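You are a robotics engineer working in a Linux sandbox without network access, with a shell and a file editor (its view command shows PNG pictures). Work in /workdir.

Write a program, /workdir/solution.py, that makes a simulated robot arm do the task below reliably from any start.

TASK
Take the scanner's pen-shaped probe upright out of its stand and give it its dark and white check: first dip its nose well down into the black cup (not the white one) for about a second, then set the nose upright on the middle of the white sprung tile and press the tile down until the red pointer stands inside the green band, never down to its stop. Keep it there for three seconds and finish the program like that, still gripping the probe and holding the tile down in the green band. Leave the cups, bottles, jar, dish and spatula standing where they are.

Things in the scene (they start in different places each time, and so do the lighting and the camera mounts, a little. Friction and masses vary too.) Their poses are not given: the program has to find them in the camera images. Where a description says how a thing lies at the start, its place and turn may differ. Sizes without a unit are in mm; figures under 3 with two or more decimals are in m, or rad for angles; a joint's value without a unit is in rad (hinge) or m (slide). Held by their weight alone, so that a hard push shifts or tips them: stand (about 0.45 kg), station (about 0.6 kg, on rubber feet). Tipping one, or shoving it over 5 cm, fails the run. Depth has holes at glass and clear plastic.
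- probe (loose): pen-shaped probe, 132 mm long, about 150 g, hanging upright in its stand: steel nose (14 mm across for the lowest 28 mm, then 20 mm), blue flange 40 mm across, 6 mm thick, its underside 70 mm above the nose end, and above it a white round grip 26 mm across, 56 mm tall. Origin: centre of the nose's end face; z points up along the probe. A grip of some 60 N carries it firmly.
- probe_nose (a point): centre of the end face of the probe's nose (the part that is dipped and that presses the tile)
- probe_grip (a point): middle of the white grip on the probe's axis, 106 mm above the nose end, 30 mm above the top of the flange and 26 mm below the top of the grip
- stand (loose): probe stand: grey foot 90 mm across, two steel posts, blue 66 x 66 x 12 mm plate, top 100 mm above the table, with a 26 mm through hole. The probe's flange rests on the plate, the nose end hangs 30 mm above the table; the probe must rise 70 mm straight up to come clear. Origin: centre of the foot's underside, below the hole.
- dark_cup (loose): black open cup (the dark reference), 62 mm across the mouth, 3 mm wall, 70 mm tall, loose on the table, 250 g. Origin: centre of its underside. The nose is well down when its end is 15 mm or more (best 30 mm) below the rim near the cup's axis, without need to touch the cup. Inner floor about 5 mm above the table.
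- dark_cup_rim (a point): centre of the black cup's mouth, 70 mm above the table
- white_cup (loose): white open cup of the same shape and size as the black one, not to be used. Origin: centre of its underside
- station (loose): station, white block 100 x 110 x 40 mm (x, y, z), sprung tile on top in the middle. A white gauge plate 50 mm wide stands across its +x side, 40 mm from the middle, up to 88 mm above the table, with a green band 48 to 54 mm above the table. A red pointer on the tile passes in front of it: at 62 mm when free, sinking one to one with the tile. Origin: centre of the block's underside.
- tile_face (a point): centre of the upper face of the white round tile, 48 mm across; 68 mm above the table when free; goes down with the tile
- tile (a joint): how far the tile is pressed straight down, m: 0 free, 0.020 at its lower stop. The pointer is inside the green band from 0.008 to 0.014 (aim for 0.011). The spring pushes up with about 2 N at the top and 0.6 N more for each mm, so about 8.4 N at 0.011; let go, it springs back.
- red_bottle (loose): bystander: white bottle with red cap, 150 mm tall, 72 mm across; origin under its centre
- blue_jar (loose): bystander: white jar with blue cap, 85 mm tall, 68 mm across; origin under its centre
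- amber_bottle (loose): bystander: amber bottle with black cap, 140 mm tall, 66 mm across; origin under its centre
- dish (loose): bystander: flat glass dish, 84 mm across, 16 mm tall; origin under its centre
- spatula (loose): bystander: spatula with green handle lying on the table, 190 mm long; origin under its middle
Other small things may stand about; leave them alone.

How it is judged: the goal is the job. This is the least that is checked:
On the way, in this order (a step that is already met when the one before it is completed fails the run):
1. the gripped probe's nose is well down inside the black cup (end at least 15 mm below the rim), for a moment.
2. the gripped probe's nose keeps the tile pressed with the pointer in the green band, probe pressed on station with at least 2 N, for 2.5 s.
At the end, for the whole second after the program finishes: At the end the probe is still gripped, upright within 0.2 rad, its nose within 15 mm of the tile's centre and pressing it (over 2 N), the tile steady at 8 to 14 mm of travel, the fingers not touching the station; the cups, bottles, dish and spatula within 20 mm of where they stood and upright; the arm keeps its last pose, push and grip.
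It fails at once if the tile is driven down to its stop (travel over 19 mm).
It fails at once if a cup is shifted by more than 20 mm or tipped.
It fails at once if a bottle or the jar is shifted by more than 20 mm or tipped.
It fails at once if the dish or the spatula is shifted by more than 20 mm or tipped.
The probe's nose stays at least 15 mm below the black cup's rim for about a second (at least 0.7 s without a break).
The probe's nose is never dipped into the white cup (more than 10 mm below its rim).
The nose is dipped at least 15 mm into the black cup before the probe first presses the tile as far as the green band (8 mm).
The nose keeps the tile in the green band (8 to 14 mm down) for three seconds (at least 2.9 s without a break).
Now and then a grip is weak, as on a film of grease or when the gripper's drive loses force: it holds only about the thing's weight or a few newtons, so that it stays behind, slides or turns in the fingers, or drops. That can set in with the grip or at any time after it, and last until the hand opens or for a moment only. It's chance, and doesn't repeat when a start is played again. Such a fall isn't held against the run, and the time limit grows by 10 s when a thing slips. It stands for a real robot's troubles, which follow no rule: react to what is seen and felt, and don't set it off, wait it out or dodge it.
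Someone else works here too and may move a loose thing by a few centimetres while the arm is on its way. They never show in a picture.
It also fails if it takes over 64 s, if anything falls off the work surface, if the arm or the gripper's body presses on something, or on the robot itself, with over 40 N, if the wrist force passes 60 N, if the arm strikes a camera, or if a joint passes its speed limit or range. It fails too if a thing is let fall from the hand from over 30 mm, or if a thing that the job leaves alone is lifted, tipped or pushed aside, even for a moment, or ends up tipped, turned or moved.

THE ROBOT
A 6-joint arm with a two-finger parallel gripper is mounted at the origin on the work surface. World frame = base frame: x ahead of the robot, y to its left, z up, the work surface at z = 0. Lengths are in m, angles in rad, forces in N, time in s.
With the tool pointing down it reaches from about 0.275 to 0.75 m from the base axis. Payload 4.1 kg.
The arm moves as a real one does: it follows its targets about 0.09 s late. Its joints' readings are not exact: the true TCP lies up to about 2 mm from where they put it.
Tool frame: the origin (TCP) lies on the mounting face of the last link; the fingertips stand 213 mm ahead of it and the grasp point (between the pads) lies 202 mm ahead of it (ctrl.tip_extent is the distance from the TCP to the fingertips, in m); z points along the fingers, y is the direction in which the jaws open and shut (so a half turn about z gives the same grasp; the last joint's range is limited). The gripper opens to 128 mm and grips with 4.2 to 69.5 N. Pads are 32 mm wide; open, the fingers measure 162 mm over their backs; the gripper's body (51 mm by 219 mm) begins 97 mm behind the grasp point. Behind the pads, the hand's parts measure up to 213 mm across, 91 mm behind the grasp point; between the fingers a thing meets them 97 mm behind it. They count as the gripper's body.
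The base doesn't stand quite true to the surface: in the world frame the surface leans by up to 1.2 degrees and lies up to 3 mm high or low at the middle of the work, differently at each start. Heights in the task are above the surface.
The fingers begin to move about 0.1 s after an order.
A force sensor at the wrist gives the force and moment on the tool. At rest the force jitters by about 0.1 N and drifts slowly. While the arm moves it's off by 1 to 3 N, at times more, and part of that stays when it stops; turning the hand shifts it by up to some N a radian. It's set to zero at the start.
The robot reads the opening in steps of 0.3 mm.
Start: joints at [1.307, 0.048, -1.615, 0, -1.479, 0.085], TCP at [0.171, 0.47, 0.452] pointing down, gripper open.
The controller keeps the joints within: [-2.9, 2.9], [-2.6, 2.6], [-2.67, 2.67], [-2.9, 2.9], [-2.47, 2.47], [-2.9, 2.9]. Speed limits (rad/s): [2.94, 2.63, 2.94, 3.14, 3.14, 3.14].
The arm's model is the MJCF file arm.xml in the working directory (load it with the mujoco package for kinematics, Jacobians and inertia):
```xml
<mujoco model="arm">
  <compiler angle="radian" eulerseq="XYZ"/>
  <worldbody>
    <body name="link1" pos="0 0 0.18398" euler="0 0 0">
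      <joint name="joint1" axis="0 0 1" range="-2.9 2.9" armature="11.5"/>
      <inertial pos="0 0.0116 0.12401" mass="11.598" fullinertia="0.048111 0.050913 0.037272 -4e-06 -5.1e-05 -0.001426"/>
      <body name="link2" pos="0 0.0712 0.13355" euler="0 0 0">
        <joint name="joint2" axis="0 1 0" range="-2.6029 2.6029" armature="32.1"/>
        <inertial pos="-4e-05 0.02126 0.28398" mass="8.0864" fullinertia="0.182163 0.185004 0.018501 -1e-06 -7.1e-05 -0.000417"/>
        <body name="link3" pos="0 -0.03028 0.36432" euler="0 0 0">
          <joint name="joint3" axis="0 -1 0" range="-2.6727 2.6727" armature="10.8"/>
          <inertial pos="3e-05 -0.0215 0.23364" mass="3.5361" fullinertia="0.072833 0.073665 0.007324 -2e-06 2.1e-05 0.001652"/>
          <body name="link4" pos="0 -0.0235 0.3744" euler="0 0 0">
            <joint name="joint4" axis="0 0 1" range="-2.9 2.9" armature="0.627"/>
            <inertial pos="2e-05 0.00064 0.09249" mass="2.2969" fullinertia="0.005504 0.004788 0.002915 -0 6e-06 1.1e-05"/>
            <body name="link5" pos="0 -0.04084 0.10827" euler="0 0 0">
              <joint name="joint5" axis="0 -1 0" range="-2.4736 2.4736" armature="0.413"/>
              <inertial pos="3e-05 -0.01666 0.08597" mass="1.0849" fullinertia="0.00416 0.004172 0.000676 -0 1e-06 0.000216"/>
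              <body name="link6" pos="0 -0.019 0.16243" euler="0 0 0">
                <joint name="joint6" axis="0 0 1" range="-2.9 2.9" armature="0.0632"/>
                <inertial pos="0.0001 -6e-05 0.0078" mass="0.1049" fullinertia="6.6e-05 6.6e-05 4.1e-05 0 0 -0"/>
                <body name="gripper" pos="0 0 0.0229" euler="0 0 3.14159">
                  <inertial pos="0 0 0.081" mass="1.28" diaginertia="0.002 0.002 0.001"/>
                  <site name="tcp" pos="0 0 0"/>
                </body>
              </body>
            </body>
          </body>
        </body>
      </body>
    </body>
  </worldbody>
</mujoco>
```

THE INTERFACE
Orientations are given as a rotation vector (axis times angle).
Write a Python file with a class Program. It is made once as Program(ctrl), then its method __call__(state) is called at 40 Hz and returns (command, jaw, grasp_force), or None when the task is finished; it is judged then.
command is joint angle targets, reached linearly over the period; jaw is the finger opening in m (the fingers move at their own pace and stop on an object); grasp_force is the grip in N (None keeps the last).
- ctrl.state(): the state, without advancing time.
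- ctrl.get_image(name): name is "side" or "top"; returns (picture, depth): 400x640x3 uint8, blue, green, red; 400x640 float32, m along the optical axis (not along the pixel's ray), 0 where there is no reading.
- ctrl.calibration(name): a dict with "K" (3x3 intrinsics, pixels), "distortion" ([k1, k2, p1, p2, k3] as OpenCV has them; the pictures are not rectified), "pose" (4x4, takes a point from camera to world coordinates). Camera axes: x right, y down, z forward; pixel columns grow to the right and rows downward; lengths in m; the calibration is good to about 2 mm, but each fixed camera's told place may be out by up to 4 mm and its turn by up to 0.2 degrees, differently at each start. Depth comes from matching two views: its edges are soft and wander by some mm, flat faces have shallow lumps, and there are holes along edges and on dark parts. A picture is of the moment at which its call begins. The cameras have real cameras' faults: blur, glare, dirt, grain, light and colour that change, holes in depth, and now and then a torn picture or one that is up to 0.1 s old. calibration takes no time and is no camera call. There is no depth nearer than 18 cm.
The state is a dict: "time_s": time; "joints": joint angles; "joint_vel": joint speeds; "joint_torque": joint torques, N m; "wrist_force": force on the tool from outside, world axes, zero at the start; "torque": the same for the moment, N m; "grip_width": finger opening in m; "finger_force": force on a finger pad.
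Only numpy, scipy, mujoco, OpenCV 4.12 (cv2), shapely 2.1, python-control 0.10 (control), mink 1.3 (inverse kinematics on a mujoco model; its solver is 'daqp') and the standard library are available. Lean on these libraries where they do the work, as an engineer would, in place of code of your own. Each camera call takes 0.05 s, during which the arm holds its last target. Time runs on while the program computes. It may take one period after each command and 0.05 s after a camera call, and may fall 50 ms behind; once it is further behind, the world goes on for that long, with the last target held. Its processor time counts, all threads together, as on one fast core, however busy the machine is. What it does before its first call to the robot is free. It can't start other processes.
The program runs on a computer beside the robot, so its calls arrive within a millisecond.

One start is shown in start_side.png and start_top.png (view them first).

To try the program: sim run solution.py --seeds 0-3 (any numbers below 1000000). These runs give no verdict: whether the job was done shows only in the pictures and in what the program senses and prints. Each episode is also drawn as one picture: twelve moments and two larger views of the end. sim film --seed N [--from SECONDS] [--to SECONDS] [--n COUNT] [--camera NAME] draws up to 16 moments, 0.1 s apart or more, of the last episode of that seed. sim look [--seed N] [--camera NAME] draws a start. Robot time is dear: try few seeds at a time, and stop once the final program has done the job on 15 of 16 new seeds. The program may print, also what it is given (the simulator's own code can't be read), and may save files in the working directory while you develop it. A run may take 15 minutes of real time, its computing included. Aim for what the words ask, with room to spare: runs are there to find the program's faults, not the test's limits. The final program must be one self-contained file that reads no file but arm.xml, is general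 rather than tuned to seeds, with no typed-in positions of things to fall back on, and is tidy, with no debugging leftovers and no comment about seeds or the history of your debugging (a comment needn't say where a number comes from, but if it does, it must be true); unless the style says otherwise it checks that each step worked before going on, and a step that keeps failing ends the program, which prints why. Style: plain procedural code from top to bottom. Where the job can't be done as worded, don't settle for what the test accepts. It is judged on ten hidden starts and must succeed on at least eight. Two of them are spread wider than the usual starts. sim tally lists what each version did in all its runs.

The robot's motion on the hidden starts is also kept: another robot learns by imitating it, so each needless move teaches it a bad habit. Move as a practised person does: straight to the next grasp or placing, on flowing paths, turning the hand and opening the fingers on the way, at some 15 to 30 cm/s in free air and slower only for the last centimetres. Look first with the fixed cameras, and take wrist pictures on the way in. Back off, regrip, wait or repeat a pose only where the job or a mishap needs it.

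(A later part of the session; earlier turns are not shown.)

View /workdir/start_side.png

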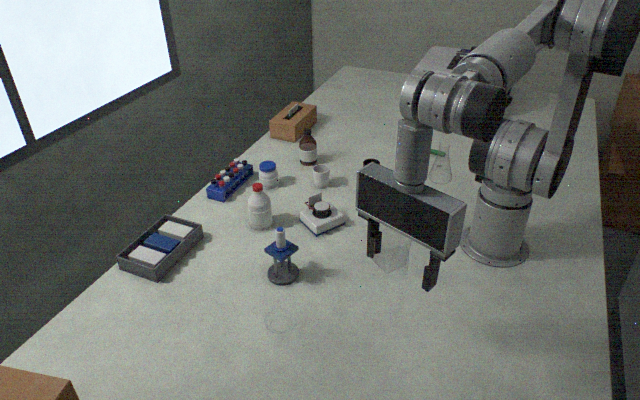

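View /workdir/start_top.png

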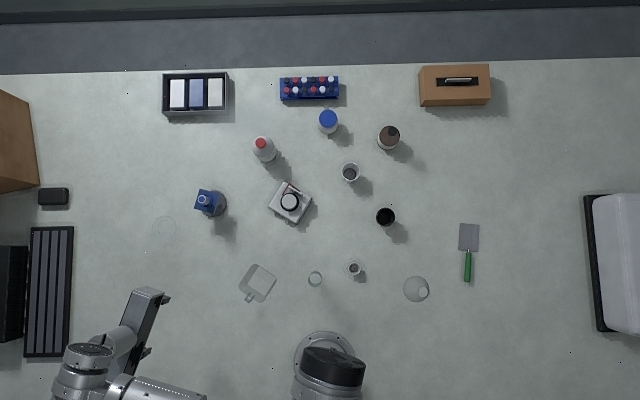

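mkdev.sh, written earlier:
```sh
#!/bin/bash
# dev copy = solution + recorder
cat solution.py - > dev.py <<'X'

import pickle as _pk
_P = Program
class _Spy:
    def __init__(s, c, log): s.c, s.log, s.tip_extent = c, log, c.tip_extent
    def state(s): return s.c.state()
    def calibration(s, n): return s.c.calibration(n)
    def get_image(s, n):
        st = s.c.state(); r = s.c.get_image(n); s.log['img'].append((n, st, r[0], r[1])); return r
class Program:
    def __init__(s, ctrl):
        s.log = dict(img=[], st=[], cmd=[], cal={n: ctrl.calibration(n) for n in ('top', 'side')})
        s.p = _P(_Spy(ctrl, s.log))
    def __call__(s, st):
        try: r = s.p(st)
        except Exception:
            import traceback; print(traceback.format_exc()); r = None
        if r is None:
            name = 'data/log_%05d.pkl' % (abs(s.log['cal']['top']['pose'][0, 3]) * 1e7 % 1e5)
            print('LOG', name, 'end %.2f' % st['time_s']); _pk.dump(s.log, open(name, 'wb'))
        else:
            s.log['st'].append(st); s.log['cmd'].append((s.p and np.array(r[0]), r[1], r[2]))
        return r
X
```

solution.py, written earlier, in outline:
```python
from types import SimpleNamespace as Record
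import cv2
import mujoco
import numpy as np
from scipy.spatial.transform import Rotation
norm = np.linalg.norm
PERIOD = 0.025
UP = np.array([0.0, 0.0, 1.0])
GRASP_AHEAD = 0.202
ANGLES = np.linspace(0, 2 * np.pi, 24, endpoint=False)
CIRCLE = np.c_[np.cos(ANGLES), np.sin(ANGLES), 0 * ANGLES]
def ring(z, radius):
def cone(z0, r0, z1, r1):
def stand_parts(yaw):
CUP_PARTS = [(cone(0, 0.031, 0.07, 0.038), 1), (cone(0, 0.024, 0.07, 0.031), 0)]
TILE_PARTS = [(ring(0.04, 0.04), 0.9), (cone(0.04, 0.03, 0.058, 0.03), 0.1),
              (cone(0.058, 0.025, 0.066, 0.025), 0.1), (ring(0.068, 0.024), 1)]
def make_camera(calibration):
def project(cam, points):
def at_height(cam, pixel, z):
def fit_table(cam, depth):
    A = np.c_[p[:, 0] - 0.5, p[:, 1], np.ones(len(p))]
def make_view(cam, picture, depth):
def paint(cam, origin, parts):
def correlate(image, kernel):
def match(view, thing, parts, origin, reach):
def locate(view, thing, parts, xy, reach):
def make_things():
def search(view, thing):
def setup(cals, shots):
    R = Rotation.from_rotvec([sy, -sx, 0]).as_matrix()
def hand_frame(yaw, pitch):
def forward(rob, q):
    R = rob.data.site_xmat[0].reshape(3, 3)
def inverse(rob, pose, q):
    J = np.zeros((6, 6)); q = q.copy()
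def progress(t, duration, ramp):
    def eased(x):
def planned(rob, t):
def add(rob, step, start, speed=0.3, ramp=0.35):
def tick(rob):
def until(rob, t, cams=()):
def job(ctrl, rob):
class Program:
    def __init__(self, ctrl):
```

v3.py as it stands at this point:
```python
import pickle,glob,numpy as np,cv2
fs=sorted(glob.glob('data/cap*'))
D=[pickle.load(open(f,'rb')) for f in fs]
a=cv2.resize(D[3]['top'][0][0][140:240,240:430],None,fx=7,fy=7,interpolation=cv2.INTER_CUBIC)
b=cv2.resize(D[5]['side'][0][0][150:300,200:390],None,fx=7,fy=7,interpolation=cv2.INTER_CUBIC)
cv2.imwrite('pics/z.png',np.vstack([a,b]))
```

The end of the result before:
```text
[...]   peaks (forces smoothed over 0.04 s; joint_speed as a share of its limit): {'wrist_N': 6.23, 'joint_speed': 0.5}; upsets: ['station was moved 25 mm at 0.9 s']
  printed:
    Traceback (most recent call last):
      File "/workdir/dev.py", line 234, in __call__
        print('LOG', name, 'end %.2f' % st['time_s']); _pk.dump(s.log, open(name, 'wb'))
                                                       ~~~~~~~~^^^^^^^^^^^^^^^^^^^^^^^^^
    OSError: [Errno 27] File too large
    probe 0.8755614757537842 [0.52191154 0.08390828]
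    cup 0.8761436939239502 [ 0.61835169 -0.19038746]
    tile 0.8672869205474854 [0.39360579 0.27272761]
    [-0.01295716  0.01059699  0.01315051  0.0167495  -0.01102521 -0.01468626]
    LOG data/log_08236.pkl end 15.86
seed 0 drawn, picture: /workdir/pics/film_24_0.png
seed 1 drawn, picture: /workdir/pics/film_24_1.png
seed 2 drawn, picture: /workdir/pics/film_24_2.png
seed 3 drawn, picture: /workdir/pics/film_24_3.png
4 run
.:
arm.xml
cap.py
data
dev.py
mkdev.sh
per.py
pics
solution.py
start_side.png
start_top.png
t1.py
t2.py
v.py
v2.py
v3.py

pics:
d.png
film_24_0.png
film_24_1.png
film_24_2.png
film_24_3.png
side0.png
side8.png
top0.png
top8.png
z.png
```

```bash
cd /workdir; ls -la data/log*|head -2; rm data/log*; python - <<'E'
s=open('mkdev.sh').read()
s=s.replace("""name = 'data/log_%05d.pkl' %""","name = 'data/log_%05d' %")
s=s.replace("""_pk.dump(s.log, open(name, 'wb'))""","""import os; os.makedirs(name, exist_ok=True)
            for f in os.listdir(name): os.remove(name + '/' + f)
            for i, (n, t, a, b) in enumerate(s.log.pop('img')): _pk.dump((n, t, a, (b * 1e4).clip(0, 65000).astype(np.uint16)), open(name + '/i%03d' % i, 'wb'))
            _pk.dump(s.log, open(name + '/log', 'wb'))""")
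open('mkdev.sh','w').write(s)
E
./mkdev.sh; sim run dev.py --seeds 0-3 | cut -c1-250
```

View /workdir/pics/film_24_0.png

```text
-rw-r--r-- 1 agent agent 67108864 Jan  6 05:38 data/log_08236.pkl
-rw-r--r-- 1 agent agent 67108864 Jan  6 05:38 data/log_44571.pkl
seed 0: ran (17.8 s, 0.17 s of it while the program computed)
  peaks (forces smoothed over 0.04 s; joint_speed as a share of its limit): {'wrist_N': 6.47, 'joint_speed': 0.45}
  printed:
    probe 0.9171623587608337 [0.69195852 0.01139647]
    cup 0.7116544246673584 [0.41055065 0.25354687]
    tile 0.8783667683601379 [ 0.51679499 -0.17914958]
    [ 0.00488559  0.01171634  0.01137899 -0.00631506 -0.01124141  0.00553874]
    LOG data/log_61778 end 16.50
seed 1: ran (15.95 s, 0.17 s of it while the program computed)
  peaks (forces smoothed over 0.04 s; joint_speed as a share of its limit): {'wrist_N': 6.77, 'joint_speed': 0.67}
  printed:
    probe 0.8904749751091003 [0.39329715 0.38333795]
    cup 0.9110188484191895 [ 0.50157884 -0.21084559]
    tile 0.8931379318237305 [ 0.53175895 -0.32495234]
    [ 0.01288593 -0.00706325 -0.00927065 -0.01660411  0.00757135  0.01427504]
    LOG data/log_78805 end 14.65
seed 2: ran (16.65 s, 0.25 s of it while the program computed)
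  peaks (forces smoothed over 0.04 s; joint_speed as a share of its limit): {'wrist_N': 5.65, 'joint_speed': 0.52}; upsets: ['station was moved 19 mm at 9.9 s']
  printed:
    probe 0.9148013591766357 [0.47755501 0.15622546]
    cup 0.8450972437858582 [ 0.68045037 -0.06474167]
    tile 0.8247478604316711 [0.56264358 0.34552556]
    [-0.00223469  0.01889191  0.01993264  0.00289184 -0.01862777 -0.00254009]
    LOG data/log_44571 end 15.28
seed 3: ran (17.15 s, 0.17 s of it while the program computed)
  peaks (forces smoothed over 0.04 s; joint_speed as a share of its limit): {'wrist_N': 6.44, 'joint_speed': 0.5}; upsets: ['station was moved 25 mm at 0.9 s']
  printed:
    probe 0.8755614757537842 [0.52191154 0.08390828]
    cup 0.8761436939239502 [ 0.61835169 -0.19038746]
    tile 0.8672869205474854 [0.39360579 0.27272761]
    [-0.01295732  0.01059701  0.01315055  0.0167497  -0.01102523 -0.01468644]
    LOG data/log_08236 end 15.85
seed 0 drawn, picture: /workdir/pics/film_28_0.png
seed 1 drawn, picture: /workdir/pics/film_28_1.png
seed 2 drawn, picture: /workdir/pics/film_28_2.png
seed 3 drawn, picture: /workdir/pics/film_28_3.png
4 run
```

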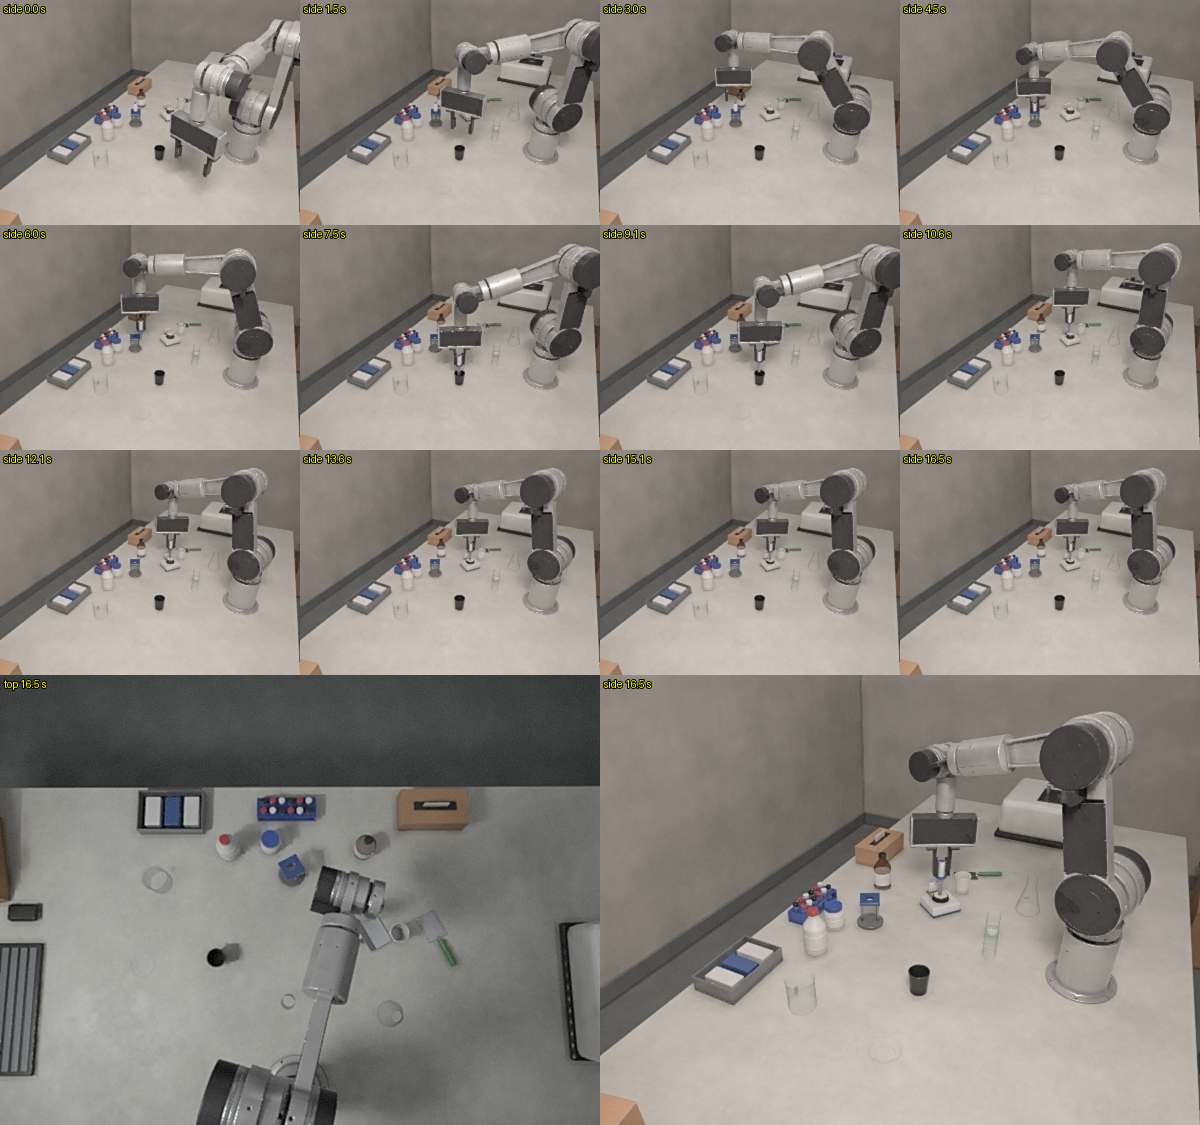

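```bash
cd /workdir; cat > lg.py <<'E'
import pickle,glob,sys,numpy as np,cv2,mujoco
import solution as S
from types import SimpleNamespace as NS
m=mujoco.MjModel.from_xml_path('arm.xml');dt=mujoco.MjData(m)
def fk(q):
    dt.qpos[:]=q;mujoco.mj_kinematics(m,dt);R=dt.site_xmat[0].reshape(3,3);return dt.site_xpos[0]+R[:,2]*.202
def load(k):
    L=pickle.load(open(f'data/log_{k}/log','rb'))
    L['img']=[pickle.load(open(f,'rb')) for f in sorted(glob.glob(f'data/log_{k}/i*'))]
    L['img']=[(n,s,a,b.astype(np.float32)/1e4) for n,s,a,b in L['img']]
    return L
def plot(ks):
    import matplotlib; matplotlib.use('Agg'); import matplotlib.pyplot as plt
    fig,ax=plt.subplots(4,len(ks),figsize=(max(9*len(ks),16),13),squeeze=False,sharex='col')
    for j,k in enumerate(ks):
        L=pickle.load(open(f'data/log_{k}/log','rb'));g=lambda n:np.array([s[n] for s in L['st']]);t=g('time_s');t[0]=t[1]-.025
        P=np.array([fk(q) for q in g('joints')]);C=np.array([fk(c[0]) for c in L['cmd']])
        V=np.array([(fk(q+v*1e-3)-fk(q))*1e3 for q,v in zip(g('joints'),g('joint_vel'))])
        ax[0,j].plot(t,P[:,2],t,C[:,2],t,np.linalg.norm(V,axis=1));ax[1,j].plot(t,g('wrist_force'));ax[2,j].plot(t,g('torque'))
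        ax[3,j].plot(t,g('grip_width')*1e3,t,g('finger_force'))
        for a in ax[:,j]:a.grid()
    plt.tight_layout();plt.savefig('pics/p.png',dpi=95)
def crops(k,t0,t1,cam='side',n=24,out='pics/z.png'):
    L=load(k);c=S.make_camera(L['cal'][cam]);I=[i for i in L['img'] if i[0]==cam and t0<=i[1]['time_s']<=t1]
    I=[I[i] for i in np.unique(np.linspace(0,len(I)-1,n).astype(int))];ims=[]
    for _,s,a,b in I:
        u,v=S.project(c,fk(s['joints'])).astype(int)
        im=cv2.resize(np.pad(a,((100,100),(100,100),(0,0)))[v+70:v+160,u+67:u+133],None,fx=3.5,fy=3.5,interpolation=cv2.INTER_CUBIC)
        cv2.putText(im,'%.2f'%s['time_s'],(2,14),0,.5,(0,255,255));ims.append(im)
    while len(ims)%8:ims.append(ims[0]*0)
    cv2.imwrite(out,np.vstack([np.hstack(ims[i:i+8]) for i in range(0,len(ims),8)]))
E
python -c "
from lg import *
plot(['61778','44571']);crops('61778',2.3,14,n=32)"
```

View /workdir/pics/p.png

View /workdir/pics/z.png

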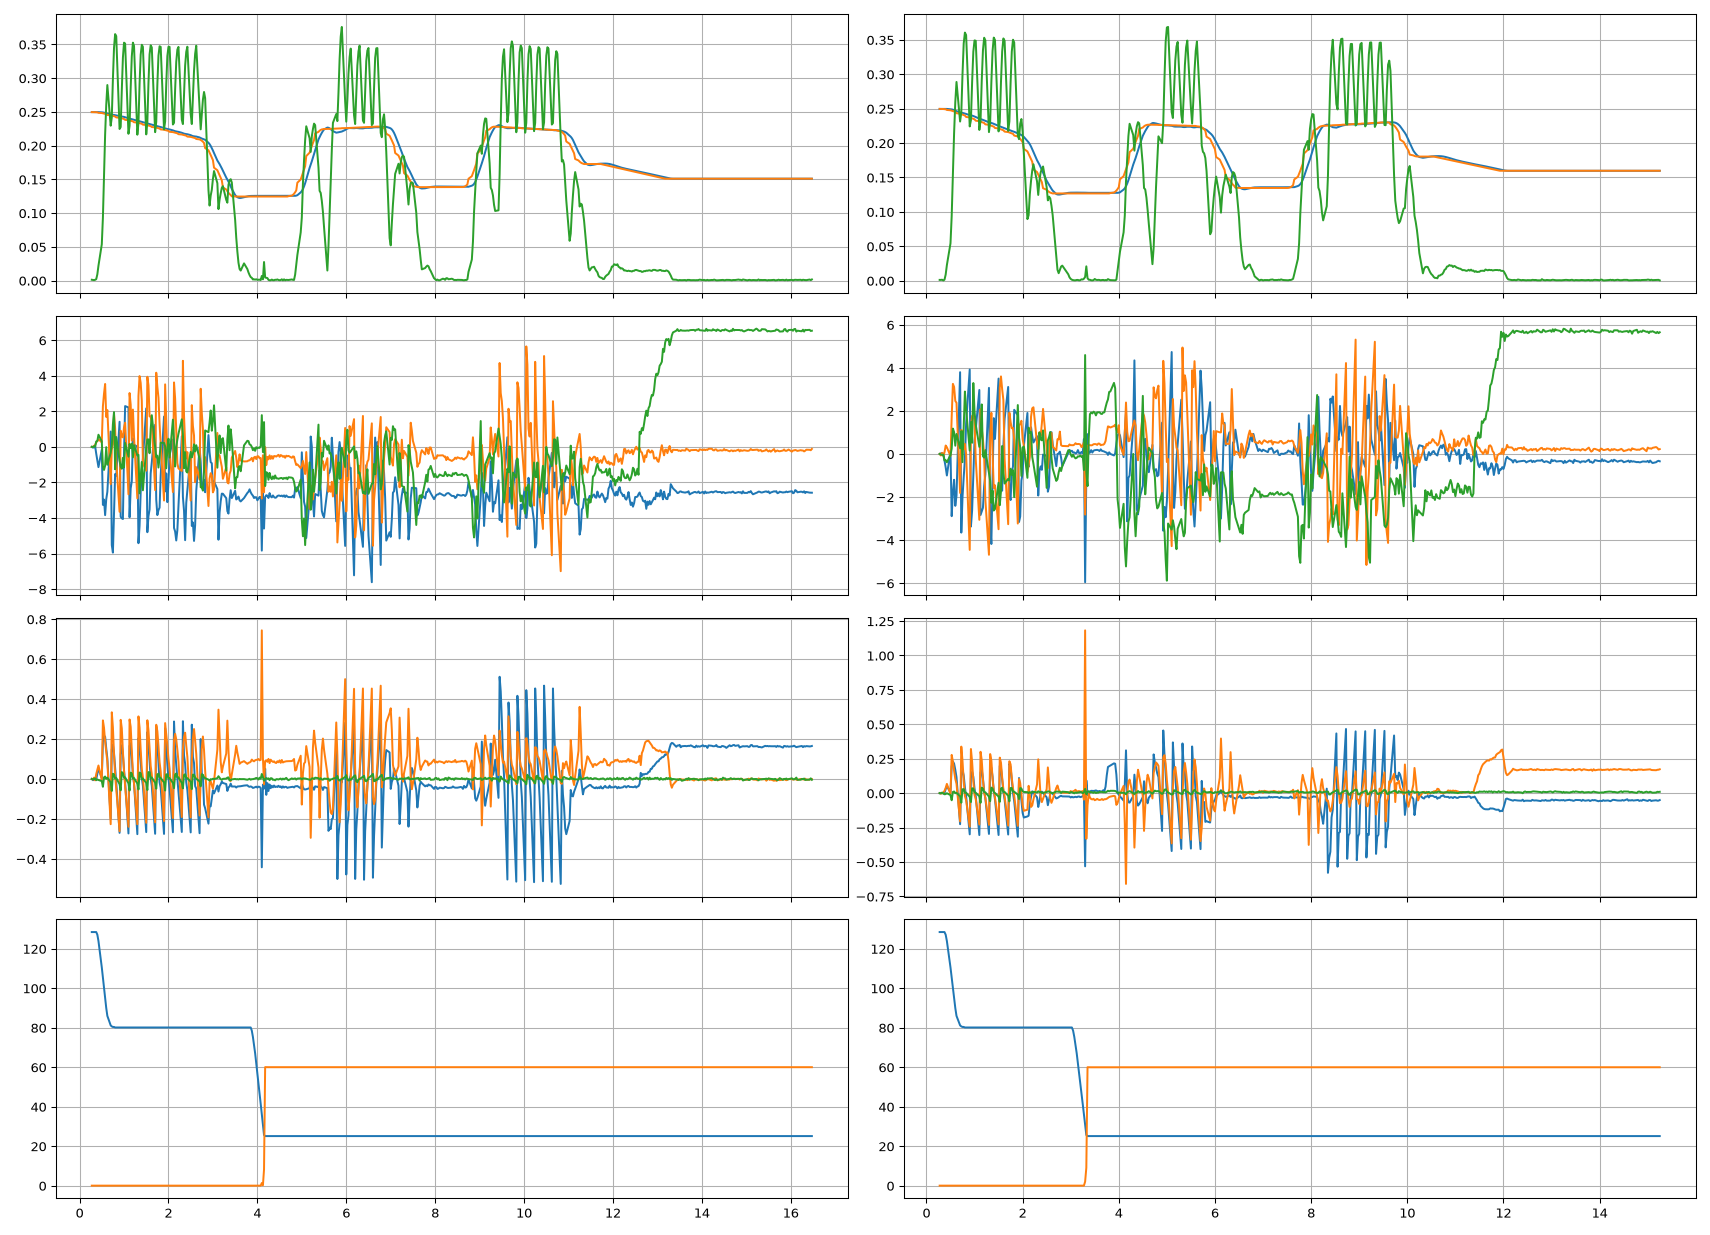

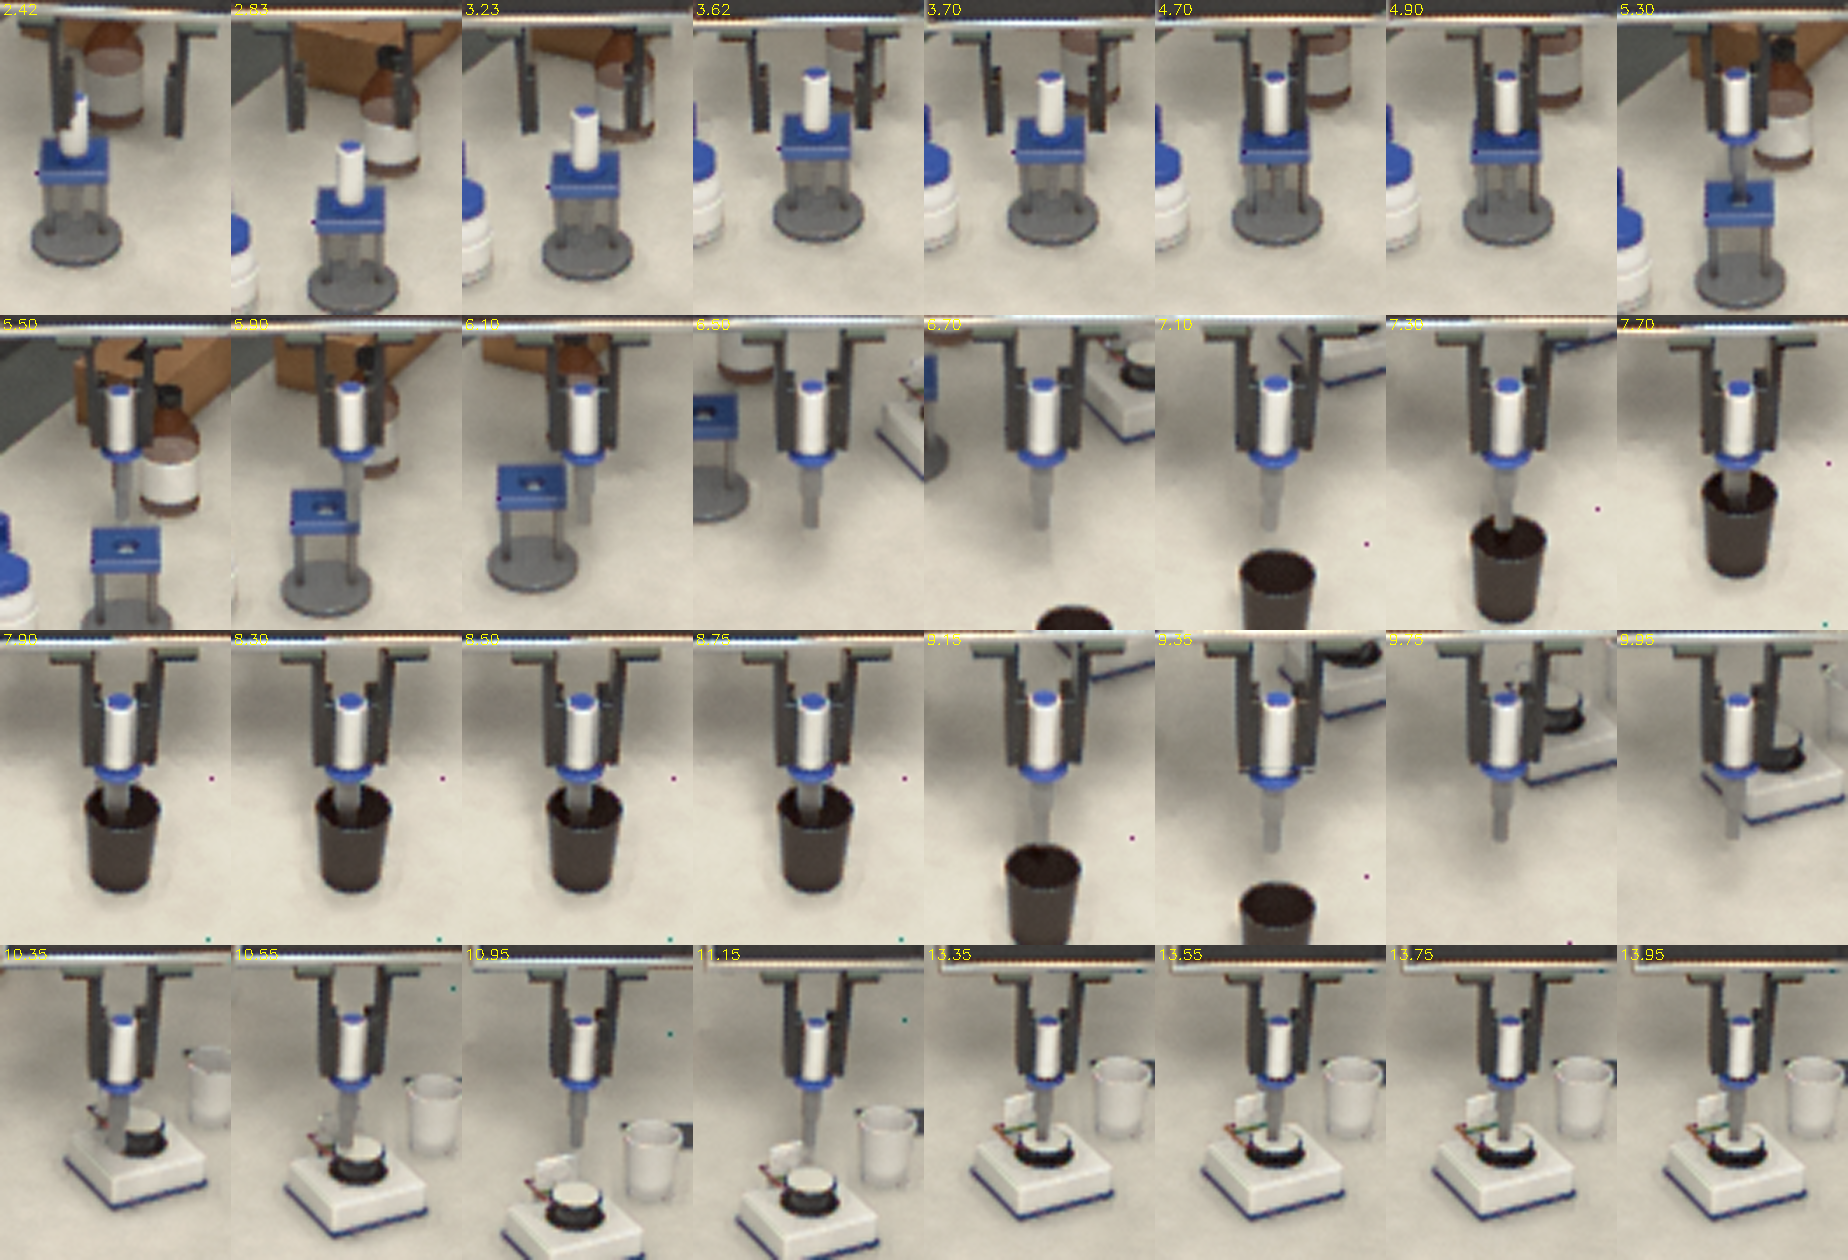

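```bash
cd /workdir; cat > t3.py <<'E'
from lg import *
np.set_printoptions(precision=3,suppress=True,linewidth=200)
A=[];B=[]
for k in ('61778','78805','08236'):
    L=pickle.load(open(f'data/log_{k}/log','rb'));t=np.array([s['time_s'] for s in L['st']])[1:];q=np.array([s['joints'] for s in L['st']])[1:];c=np.array([c[0] for c in L['cmd']])
    # command i ends at the time of state i+1
    T=np.c_[t-.025,t].ravel();C=np.stack([np.r_[c[:1],c[:len(t)-1]],c[:len(t)]],1).reshape(-1,6)
    for j in (0,1,2):
        for i in range(40,len(t)):
            A.append(np.interp(t[i]-np.arange(28)*.025,T+np.arange(len(T))*1e-9,C[:,j])-q[i,j]);B.append(0)
A=np.array(A);h=np.linalg.solve(A.T@A+1e-4*np.eye(28),np.ones(28));h/=h.sum();print(h,(A@h).std(),h@np.arange(28)*.025)
def sim(pre,post):
    d=np.zeros(80);n=len(pre);d[20-n+1:21]=pre;d[21]=pre[-1]-1;d[22]=pre[-1]-2;d[23:23+len(post)]=post
    return np.diff(np.convolve(d,h))
for pre,post in (([0],[0]),([1],[0]),([.3,1],[-.3]),([-.3,1],[.3]),([-.6,1],[.6]),([-.3,-.3,1],[.3,.3])):
    v=sim(pre,post);print(pre,post,v.min(),v.max())
L=load('08236');L2=load('44571')
print([ (round(s['time_s'],2),s['grip_width'],round(s['finger_force'],1)) for s in L['st'] if .0<s['grip_width']<.079][:16])
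E
python t3.py; python -c "
from lg import *
crops('44571',9,13,n=8,out='pics/z.png')"
```

View /workdir/pics/z.png

```text
[-0.016  0.039  0.147  0.216  0.225  0.212  0.134  0.142  0.117  0.011 -0.029 -0.033 -0.061 -0.048 -0.061 -0.015  0.035 -0.023 -0.005 -0.024  0.013  0.001  0.01  -0.015 -0.018  0.009  0.009  0.026] 0.0014831340974625835 0.0810352403852807
[0] [0] -0.2849979075960121 0.2524749735436554
[1] [0] -0.11402206662062869 0.12409166985721387
[0.3, 1] [-0.3] -0.1376313431819728 0.14468158354398117
[-0.3, 1] [0.3] -0.1255258911960734 0.10356361751682636
[-0.6, 1] [0.6] -0.13702971577151812 0.10953241089146122
[-0.3, -0.3, 1] [0.3, 0.3] -0.12824788020557915 0.10183086462103876
[(3.27, 0.078498, 0.0), (3.3, 0.075294, 0.0), (3.33, 0.07128899999999999, 0.0), (3.35, 0.067017, 0.0), (3.38, 0.061944, 0.0), (3.4, 0.057137999999999994, 0.0), (3.42, 0.051798, 0.0), (3.45, 0.046724999999999996, 0.0), (3.48, 0.041385, 0.0), (3.5, 0.036045, 0.0), (3.52, 0.030972, 0.0), (3.55, 0.025632, 8.5), (3.58, 0.025098, 60.0), (3.6, 0.025098, 60.0), (3.62, 0.025098, 60.0), (3.65, 0.025098, 60.0)]
```

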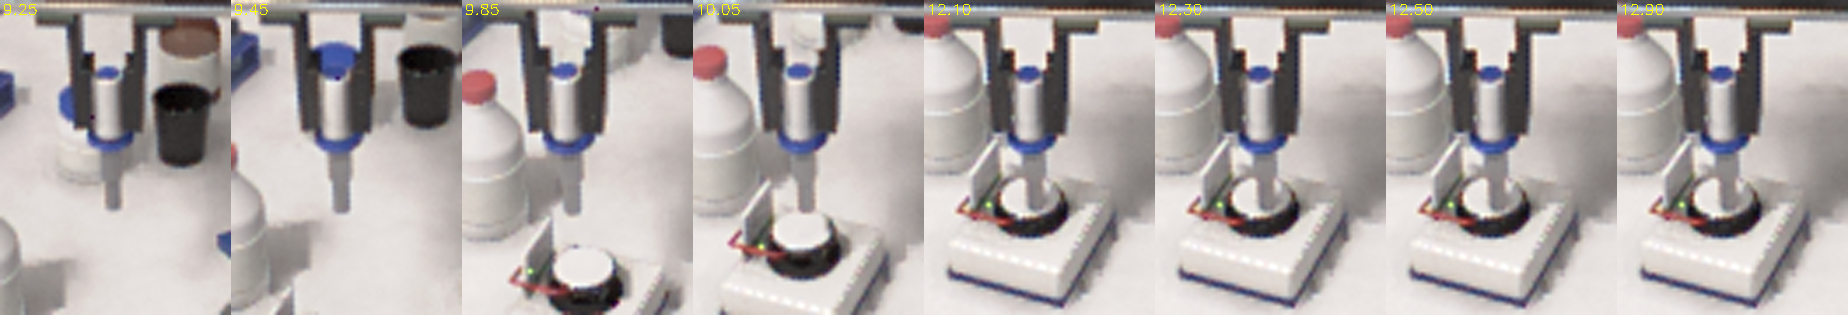

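```bash
cd /workdir; cat > t4.py <<'E'
from lg import *
from solution import *
np.set_printoptions(precision=1,suppress=True,linewidth=200)
def box(y0,y1,z0,z1,w=.016): return np.array([[x,y,z] for x in(-w,w) for y in(y0,y1) for z in(z0,z1)])
def held(yaw,turn,ch):
    Rz=Rotation.from_euler('z',yaw+np.pi/2);Rp=Rotation.from_euler('ZY',[yaw+np.pi/2,turn]);o=UP*.096
    b,w=(1,0) if ch=='blue' else (.2,1)
    P=[(cone(.0,.007,.028,.007),0),(cone(.028,.01,.07,.01),0),(cone(.06,.026,.135,.018),0)] if ch=='blue' else []
    P+=[(cone(.070,.02,.076,.02),b)]
    out=[(Rp.apply(p-o),s) for p,s in P]
    out+=[(Rz.apply(box(s*.013,s*.023,-.011,.04)),0 if ch=='blue' else .15) for s in(-1,1)]
    out+=[(Rp.apply(p-o),s) for p,s in [(cone(.076,.013,.132,.013),w),(ring(.132,.01),b)]]
    return out
for k in ('61778','78805','44571','08236'):
    L=load(k);N=('top','side');cams,R,o=setup(L['cal'],{n:[i for i in L['img'] if i[0]==n][0][2:] for n in N});cam=cams['side']
    print(k)
    for n,s,a,b in [i for i in L['img'] if i[0]=='side' and i[1]['finger_force']>30][:40:2]:
        v=make_view(cam,a,b);v.red=a[...,2].astype(np.float32)/255
        p=R.T@(fk(s['joints'])-o);Y=dt.site_xmat[0].reshape(3,3)[:,1];yaw=np.arctan2(Y[1],Y[0]);row=''
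        for ch in('blue','red'):
            th=NS(channel=ch,grain=.02,z=0,heights=(-1,1),patch=3,most=1)
            T=np.arange(-.3,.31,.05);r=[match(v,th,held(yaw,t,ch),p,.03) for t in T];i=np.argmax([x[0] for x in r])
            row+=' | %s %.2f %s turn %.2f (+%.3f)'%(ch,r[6][0],r[6][1]*norm(p-cam.t)/cam.f*1e3,T[i],r[i][0]-r[6][0])
        print('%.2f'%s['time_s'],row)
E
python t4.py
```

```text
61778
4.70  | blue 0.67 [1.8 4.4] turn -0.30 (+0.083) | red 0.90 [1.2 1.6] turn 0.05 (+0.004)
5.30  | blue 0.79 [1.9 2.8] turn -0.05 (+0.008) | red 0.91 [1.  1.7] turn -0.10 (+0.006)
5.90  | blue 0.84 [1.5 1.8] turn -0.05 (+0.018) | red 0.93 [0.5 0.5] turn -0.00 (+0.000)
6.50  | blue 0.87 [0.7 1.1] turn -0.15 (+0.009) | red 0.92 [0.8 0.1] turn -0.00 (+0.000)
7.10  | blue 0.90 [0.6 1.1] turn -0.00 (+0.000) | red 0.89 [1.3 0.3] turn -0.00 (+0.000)
7.70  | blue 0.87 [1.  1.4] turn -0.05 (+0.006) | red 0.91 [1.3 0.5] turn -0.00 (+0.000)
8.30  | blue 0.87 [0.5 1.4] turn -0.05 (+0.009) | red 0.90 [1.4 0.3] turn -0.00 (+0.000)
8.75  | blue 0.87 [0.4 1.4] turn -0.05 (+0.007) | red 0.90 [1.5 0.5] turn -0.00 (+0.000)
9.35  | blue 0.82 [0.3 2.9] turn -0.10 (+0.039) | red 0.88 [1.5 1. ] turn -0.10 (+0.022)
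9.95  | blue 0.86 [0.6 1.8] turn -0.10 (+0.027) | red 0.91 [1.9 0.6] turn -0.00 (+0.000)
10.55  | blue 0.82 [1.8 2. ] turn -0.10 (+0.023) | red 0.91 [2.2 0.9] turn -0.00 (+0.000)
11.15  | blue 0.84 [2.  1.3] turn -0.20 (+0.006) | red 0.92 [2.7 0.6] turn -0.00 (+0.000)
13.55  | blue 0.76 [1.9 2.4] turn -0.15 (+0.031) | red 0.90 [3.1 1.2] turn -0.10 (+0.003)
13.95  | blue 0.76 [1.8 2.5] turn -0.15 (+0.029) | red 0.90 [3.1 1.2] turn -0.10 (+0.003)
14.35  | blue 0.75 [1.8 2.5] turn -0.10 (+0.033) | red 0.90 [3.1 1.3] turn -0.10 (+0.004)
14.75  | blue 0.75 [1.8 2.5] turn -0.15 (+0.031) | red 0.90 [3.1 1.2] turn -0.10 (+0.004)
15.15  | blue 0.75 [1.8 2.5] turn -0.15 (+0.033) | red 0.90 [3.1 1.2] turn -0.10 (+0.004)
15.55  | blue 0.75 [1.8 2.5] turn -0.15 (+0.031) | red 0.90 [3.1 1.2] turn -0.10 (+0.003)
15.95  | blue 0.76 [1.8 2.4] turn -0.15 (+0.031) | red 0.90 [3.  1.2] turn -0.10 (+0.003)
16.35  | blue 0.75 [1.8 2.5] turn -0.15 (+0.032) | red 0.90 [3.1 1.2] turn -0.10 (+0.003)
78805
3.17  | blue 0.52 [-1.2 -4.4] turn -0.30 (+0.082) | red 0.66 [-0.  -4.9] turn -0.05 (+0.003)
3.77  | blue 0.73 [-0.3 -6.7] turn 0.10 (+0.017) | red 0.68 [-0.3 -6. ] turn -0.00 (+0.000)
4.38  | blue 0.80 [-1.1 -6. ] turn -0.00 (+0.000) | red 0.66 [-0.8 -6. ] turn -0.05 (+0.010)
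4.97  | blue 0.84 [-0.3 -5.2] turn -0.00 (+0.000) | red 0.78 [-0.4 -5.5] turn -0.05 (+0.001)
5.58  | blue 0.85 [ 1.2 -3.9] turn -0.10 (+0.010) | red 0.83 [ 0.4 -4. ] turn -0.10 (+0.008)
6.17  | blue 0.66 [-0.2 -1.8] turn 0.15 (+0.050) | red 0.82 [ 0.4 -2. ] turn -0.30 (+0.025)
6.78  | blue 0.79 [ 1.4 -4.2] turn -0.10 (+0.013) | red 0.83 [ 2.  -3.8] turn -0.30 (+0.026)
7.38  | blue 0.78 [ 0.4 -4. ] turn -0.15 (+0.016) | red 0.86 [ 1.5 -3.5] turn -0.00 (+0.000)
8.00  | blue 0.79 [ 0.2 -4.2] turn -0.10 (+0.014) | red 0.86 [ 1.7 -3.8] turn -0.10 (+0.006)
8.60  | blue 0.82 [ 1.5 -3.5] turn -0.00 (+0.000) | red 0.81 [ 1.4 -3.7] turn -0.10 (+0.003)
9.20  | blue 0.64 [ 0.1 -4.5] turn -0.00 (+0.000) | red 0.72 [ 1.1 -3.8] turn -0.30 (+0.039)
11.50  | blue 0.62 [ 1.6 -3.3] turn 0.05 (+0.003) | red 0.68 [ 1.3 -3.5] turn 0.05 (+0.028)
11.90  | blue 0.62 [ 1.6 -3.3] turn 0.05 (+0.000) | red 0.67 [ 1.3 -3.5] turn 0.05 (+0.027)
12.30  | blue 0.61 [ 1.6 -3.2] turn 0.05 (+0.001) | red 0.67 [ 1.2 -3.5] turn 0.05 (+0.027)
12.70  | blue 0.61 [ 1.5 -3.2] turn 0.05 (+0.002) | red 0.67 [ 1.2 -3.5] turn 0.05 (+0.029)
13.10  | blue 0.62 [ 1.7 -3.2] turn 0.05 (+0.002) | red 0.66 [ 1.3 -3.5] turn 0.05 (+0.028)
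13.50  | blue 0.62 [ 1.7 -3.2] turn 0.05 (+0.002) | red 0.67 [ 1.3 -3.6] turn 0.05 (+0.026)
13.90  | blue 0.62 [ 1.7 -3.2] turn 0.05 (+0.002) | red 0.66 [ 1.3 -3.5] turn 0.05 (+0.026)
14.30  | blue 0.62 [ 1.6 -3.3] turn 0.05 (+0.002) | red 0.66 [ 1.3 -3.5] turn 0.05 (+0.029)
44571
3.83  | blue 0.65 [-9.   3.3] turn -0.25 (+0.013) | red 0.84 [-10.5   2.2] turn -0.05 (+0.007)
4.42  | blue 0.83 [-9.7  1.2] turn 0.05 (+0.016) | red 0.85 [-9.9  1.3] turn 0.05 (+0.009)
5.03  | blue 0.83 [-9.3  1.7] turn -0.10 (+0.014) | red 0.83 [-10.    1.6] turn -0.10 (+0.005)
5.62  | blue 0.77 [-9.2  2. ] turn -0.15 (+0.022) | red 0.90 [-10.3   1.3] turn 0.05 (+0.000)
6.22  | blue 0.75 [-10.4   1. ] turn 0.05 (+0.009) | red 0.90 [-10.2  -0.2] turn -0.00 (+0.000)
6.83  | blue 0.80 [-9.2  1.2] turn 0.05 (+0.002) | red 0.88 [-10.5   0.4] turn -0.00 (+0.000)
7.42  | blue 0.80 [-9.1  1.2] turn 0.05 (+0.006) | red 0.88 [-10.5   0.4] turn 0.05 (+0.005)
8.05  | blue 0.73 [-10.5   2. ] turn 0.15 (+0.032) | red 0.88 [-10.1   1.2] turn 0.10 (+0.009)
8.65  | blue 0.77 [-9.6  1.7] turn 0.10 (+0.023) | red 0.87 [-10.2   0.3] turn 0.05 (+0.002)
9.25  | blue 0.85 [-9.1  1.3] turn -0.10 (+0.016) | red 0.83 [-10.5   0.5] turn 0.05 (+0.008)
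9.85  | blue 0.87 [-10.1   1.4] turn -0.05 (+0.011) | red 0.82 [-10.9   0.7] turn 0.05 (+0.003)
12.10  | blue 0.84 [-9.6  1.6] turn -0.05 (+0.009) | red 0.82 [-10.9   1.4] turn 0.05 (+0.009)
12.50  | blue 0.84 [-9.6  1.6] turn -0.05 (+0.010) | red 0.82 [-10.9   1.4] turn 0.05 (+0.009)
12.90  | blue 0.84 [-9.6  1.6] turn -0.05 (+0.009) | red 0.82 [-10.9   1.4] turn 0.05 (+0.009)
13.30  | blue 0.84 [-9.6  1.6] turn -0.05 (+0.011) | red 0.82 [-10.9   1.4] turn 0.05 (+0.009)
13.70  | blue 0.84 [-9.6  1.6] turn -0.05 (+0.009) | red 0.82 [-10.9   1.4] turn 0.05 (+0.010)
14.10  | blue 0.84 [-9.6  1.5] turn -0.05 (+0.009) | red 0.82 [-10.9   1.4] turn 0.05 (+0.009)
14.50  | blue 0.84 [-9.6  1.6] turn -0.05 (+0.009) | red 0.82 [-10.9   1.4] turn 0.05 (+0.010)
14.90  | blue 0.84 [-9.6  1.6] turn -0.05 (+0.008) | red 0.82 [-10.9   1.4] turn 0.05 (+0.009)
08236
4.10  | blue 0.54 [-0.4  2.3] turn -0.30 (+0.073) | red 0.87 [-0.5  0.2] turn -0.00 (+0.000)
4.70  | blue 0.67 [-0.6  0.6] turn 0.15 (+0.024) | red 0.82 [-0.6 -0.2] turn -0.00 (+0.000)
5.30  | blue 0.74 [0.1 1. ] turn -0.30 (+0.005) | red 0.82 [-1.1  0.5] turn 0.05 (+0.006)
5.90  | blue 0.73 [-0.7 -0. ] turn 0.10 (+0.009) | red 0.83 [-0.1 -1.2] turn 0.15 (+0.006)
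6.50  | blue 0.73 [ 0.4 -0.9] turn -0.10 (+0.013) | red 0.85 [ 0.2 -1.7] turn 0.15 (+0.012)
7.10  | blue 0.76 [0.6 0.7] turn 0.10 (+0.013) | red 0.84 [ 0.5 -0.5] turn -0.00 (+0.000)
7.70  | blue 0.72 [0.6 0.9] turn 0.10 (+0.009) | red 0.83 [ 0.6 -0.8] turn -0.05 (+0.002)
8.32  | blue 0.76 [-0.  0.] turn -0.10 (+0.002) | red 0.78 [-0.1 -0.9] turn -0.25 (+0.013)
8.93  | blue 0.59 [-0.9 -5.5] turn 0.30 (+0.066) | red 0.73 [ 0.3 -6.3] turn 0.20 (+0.047)
9.53  | blue 0.81 [-2.1  0.5] turn -0.00 (+0.000) | red 0.85 [-0.6  0.5] turn 0.05 (+0.001)
10.12  | blue 0.67 [-2.6  0.8] turn -0.00 (+0.000) | red 0.79 [-1.2  0.3] turn 0.05 (+0.007)
10.72  | blue 0.78 [-1.9  1. ] turn 0.05 (+0.003) | red 0.82 [-1.2  1.4] turn 0.10 (+0.007)
12.90  | blue 0.77 [-0.7  1.1] turn 0.05 (+0.004) | red 0.80 [-0.9  1.1] turn 0.10 (+0.023)
13.30  | blue 0.77 [-0.6  1. ] turn 0.05 (+0.002) | red 0.80 [-1.   1.1] turn 0.10 (+0.023)
13.70  | blue 0.77 [-0.7  1. ] turn 0.05 (+0.002) | red 0.80 [-1.1  1.1] turn 0.05 (+0.023)
14.10  | blue 0.77 [-0.7  1.1] turn 0.05 (+0.002) | red 0.80 [-1.   1.1] turn 0.05 (+0.023)
14.50  | blue 0.77 [-0.7  1.1] turn 0.05 (+0.002) | red 0.79 [-1.   1.1] turn 0.05 (+0.023)
14.90  | blue 0.78 [-0.7  1.1] turn 0.05 (+0.004) | red 0.79 [-1.   1.1] turn 0.05 (+0.024)
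15.30  | blue 0.77 [-0.7  1. ] turn 0.05 (+0.004) | red 0.80 [-1.   1.1] turn 0.05 (+0.023)
15.70  | blue 0.77 [-0.7  1.1] turn 0.05 (+0.003) | red 0.80 [-1.   1.1] turn 0.10 (+0.024)
```

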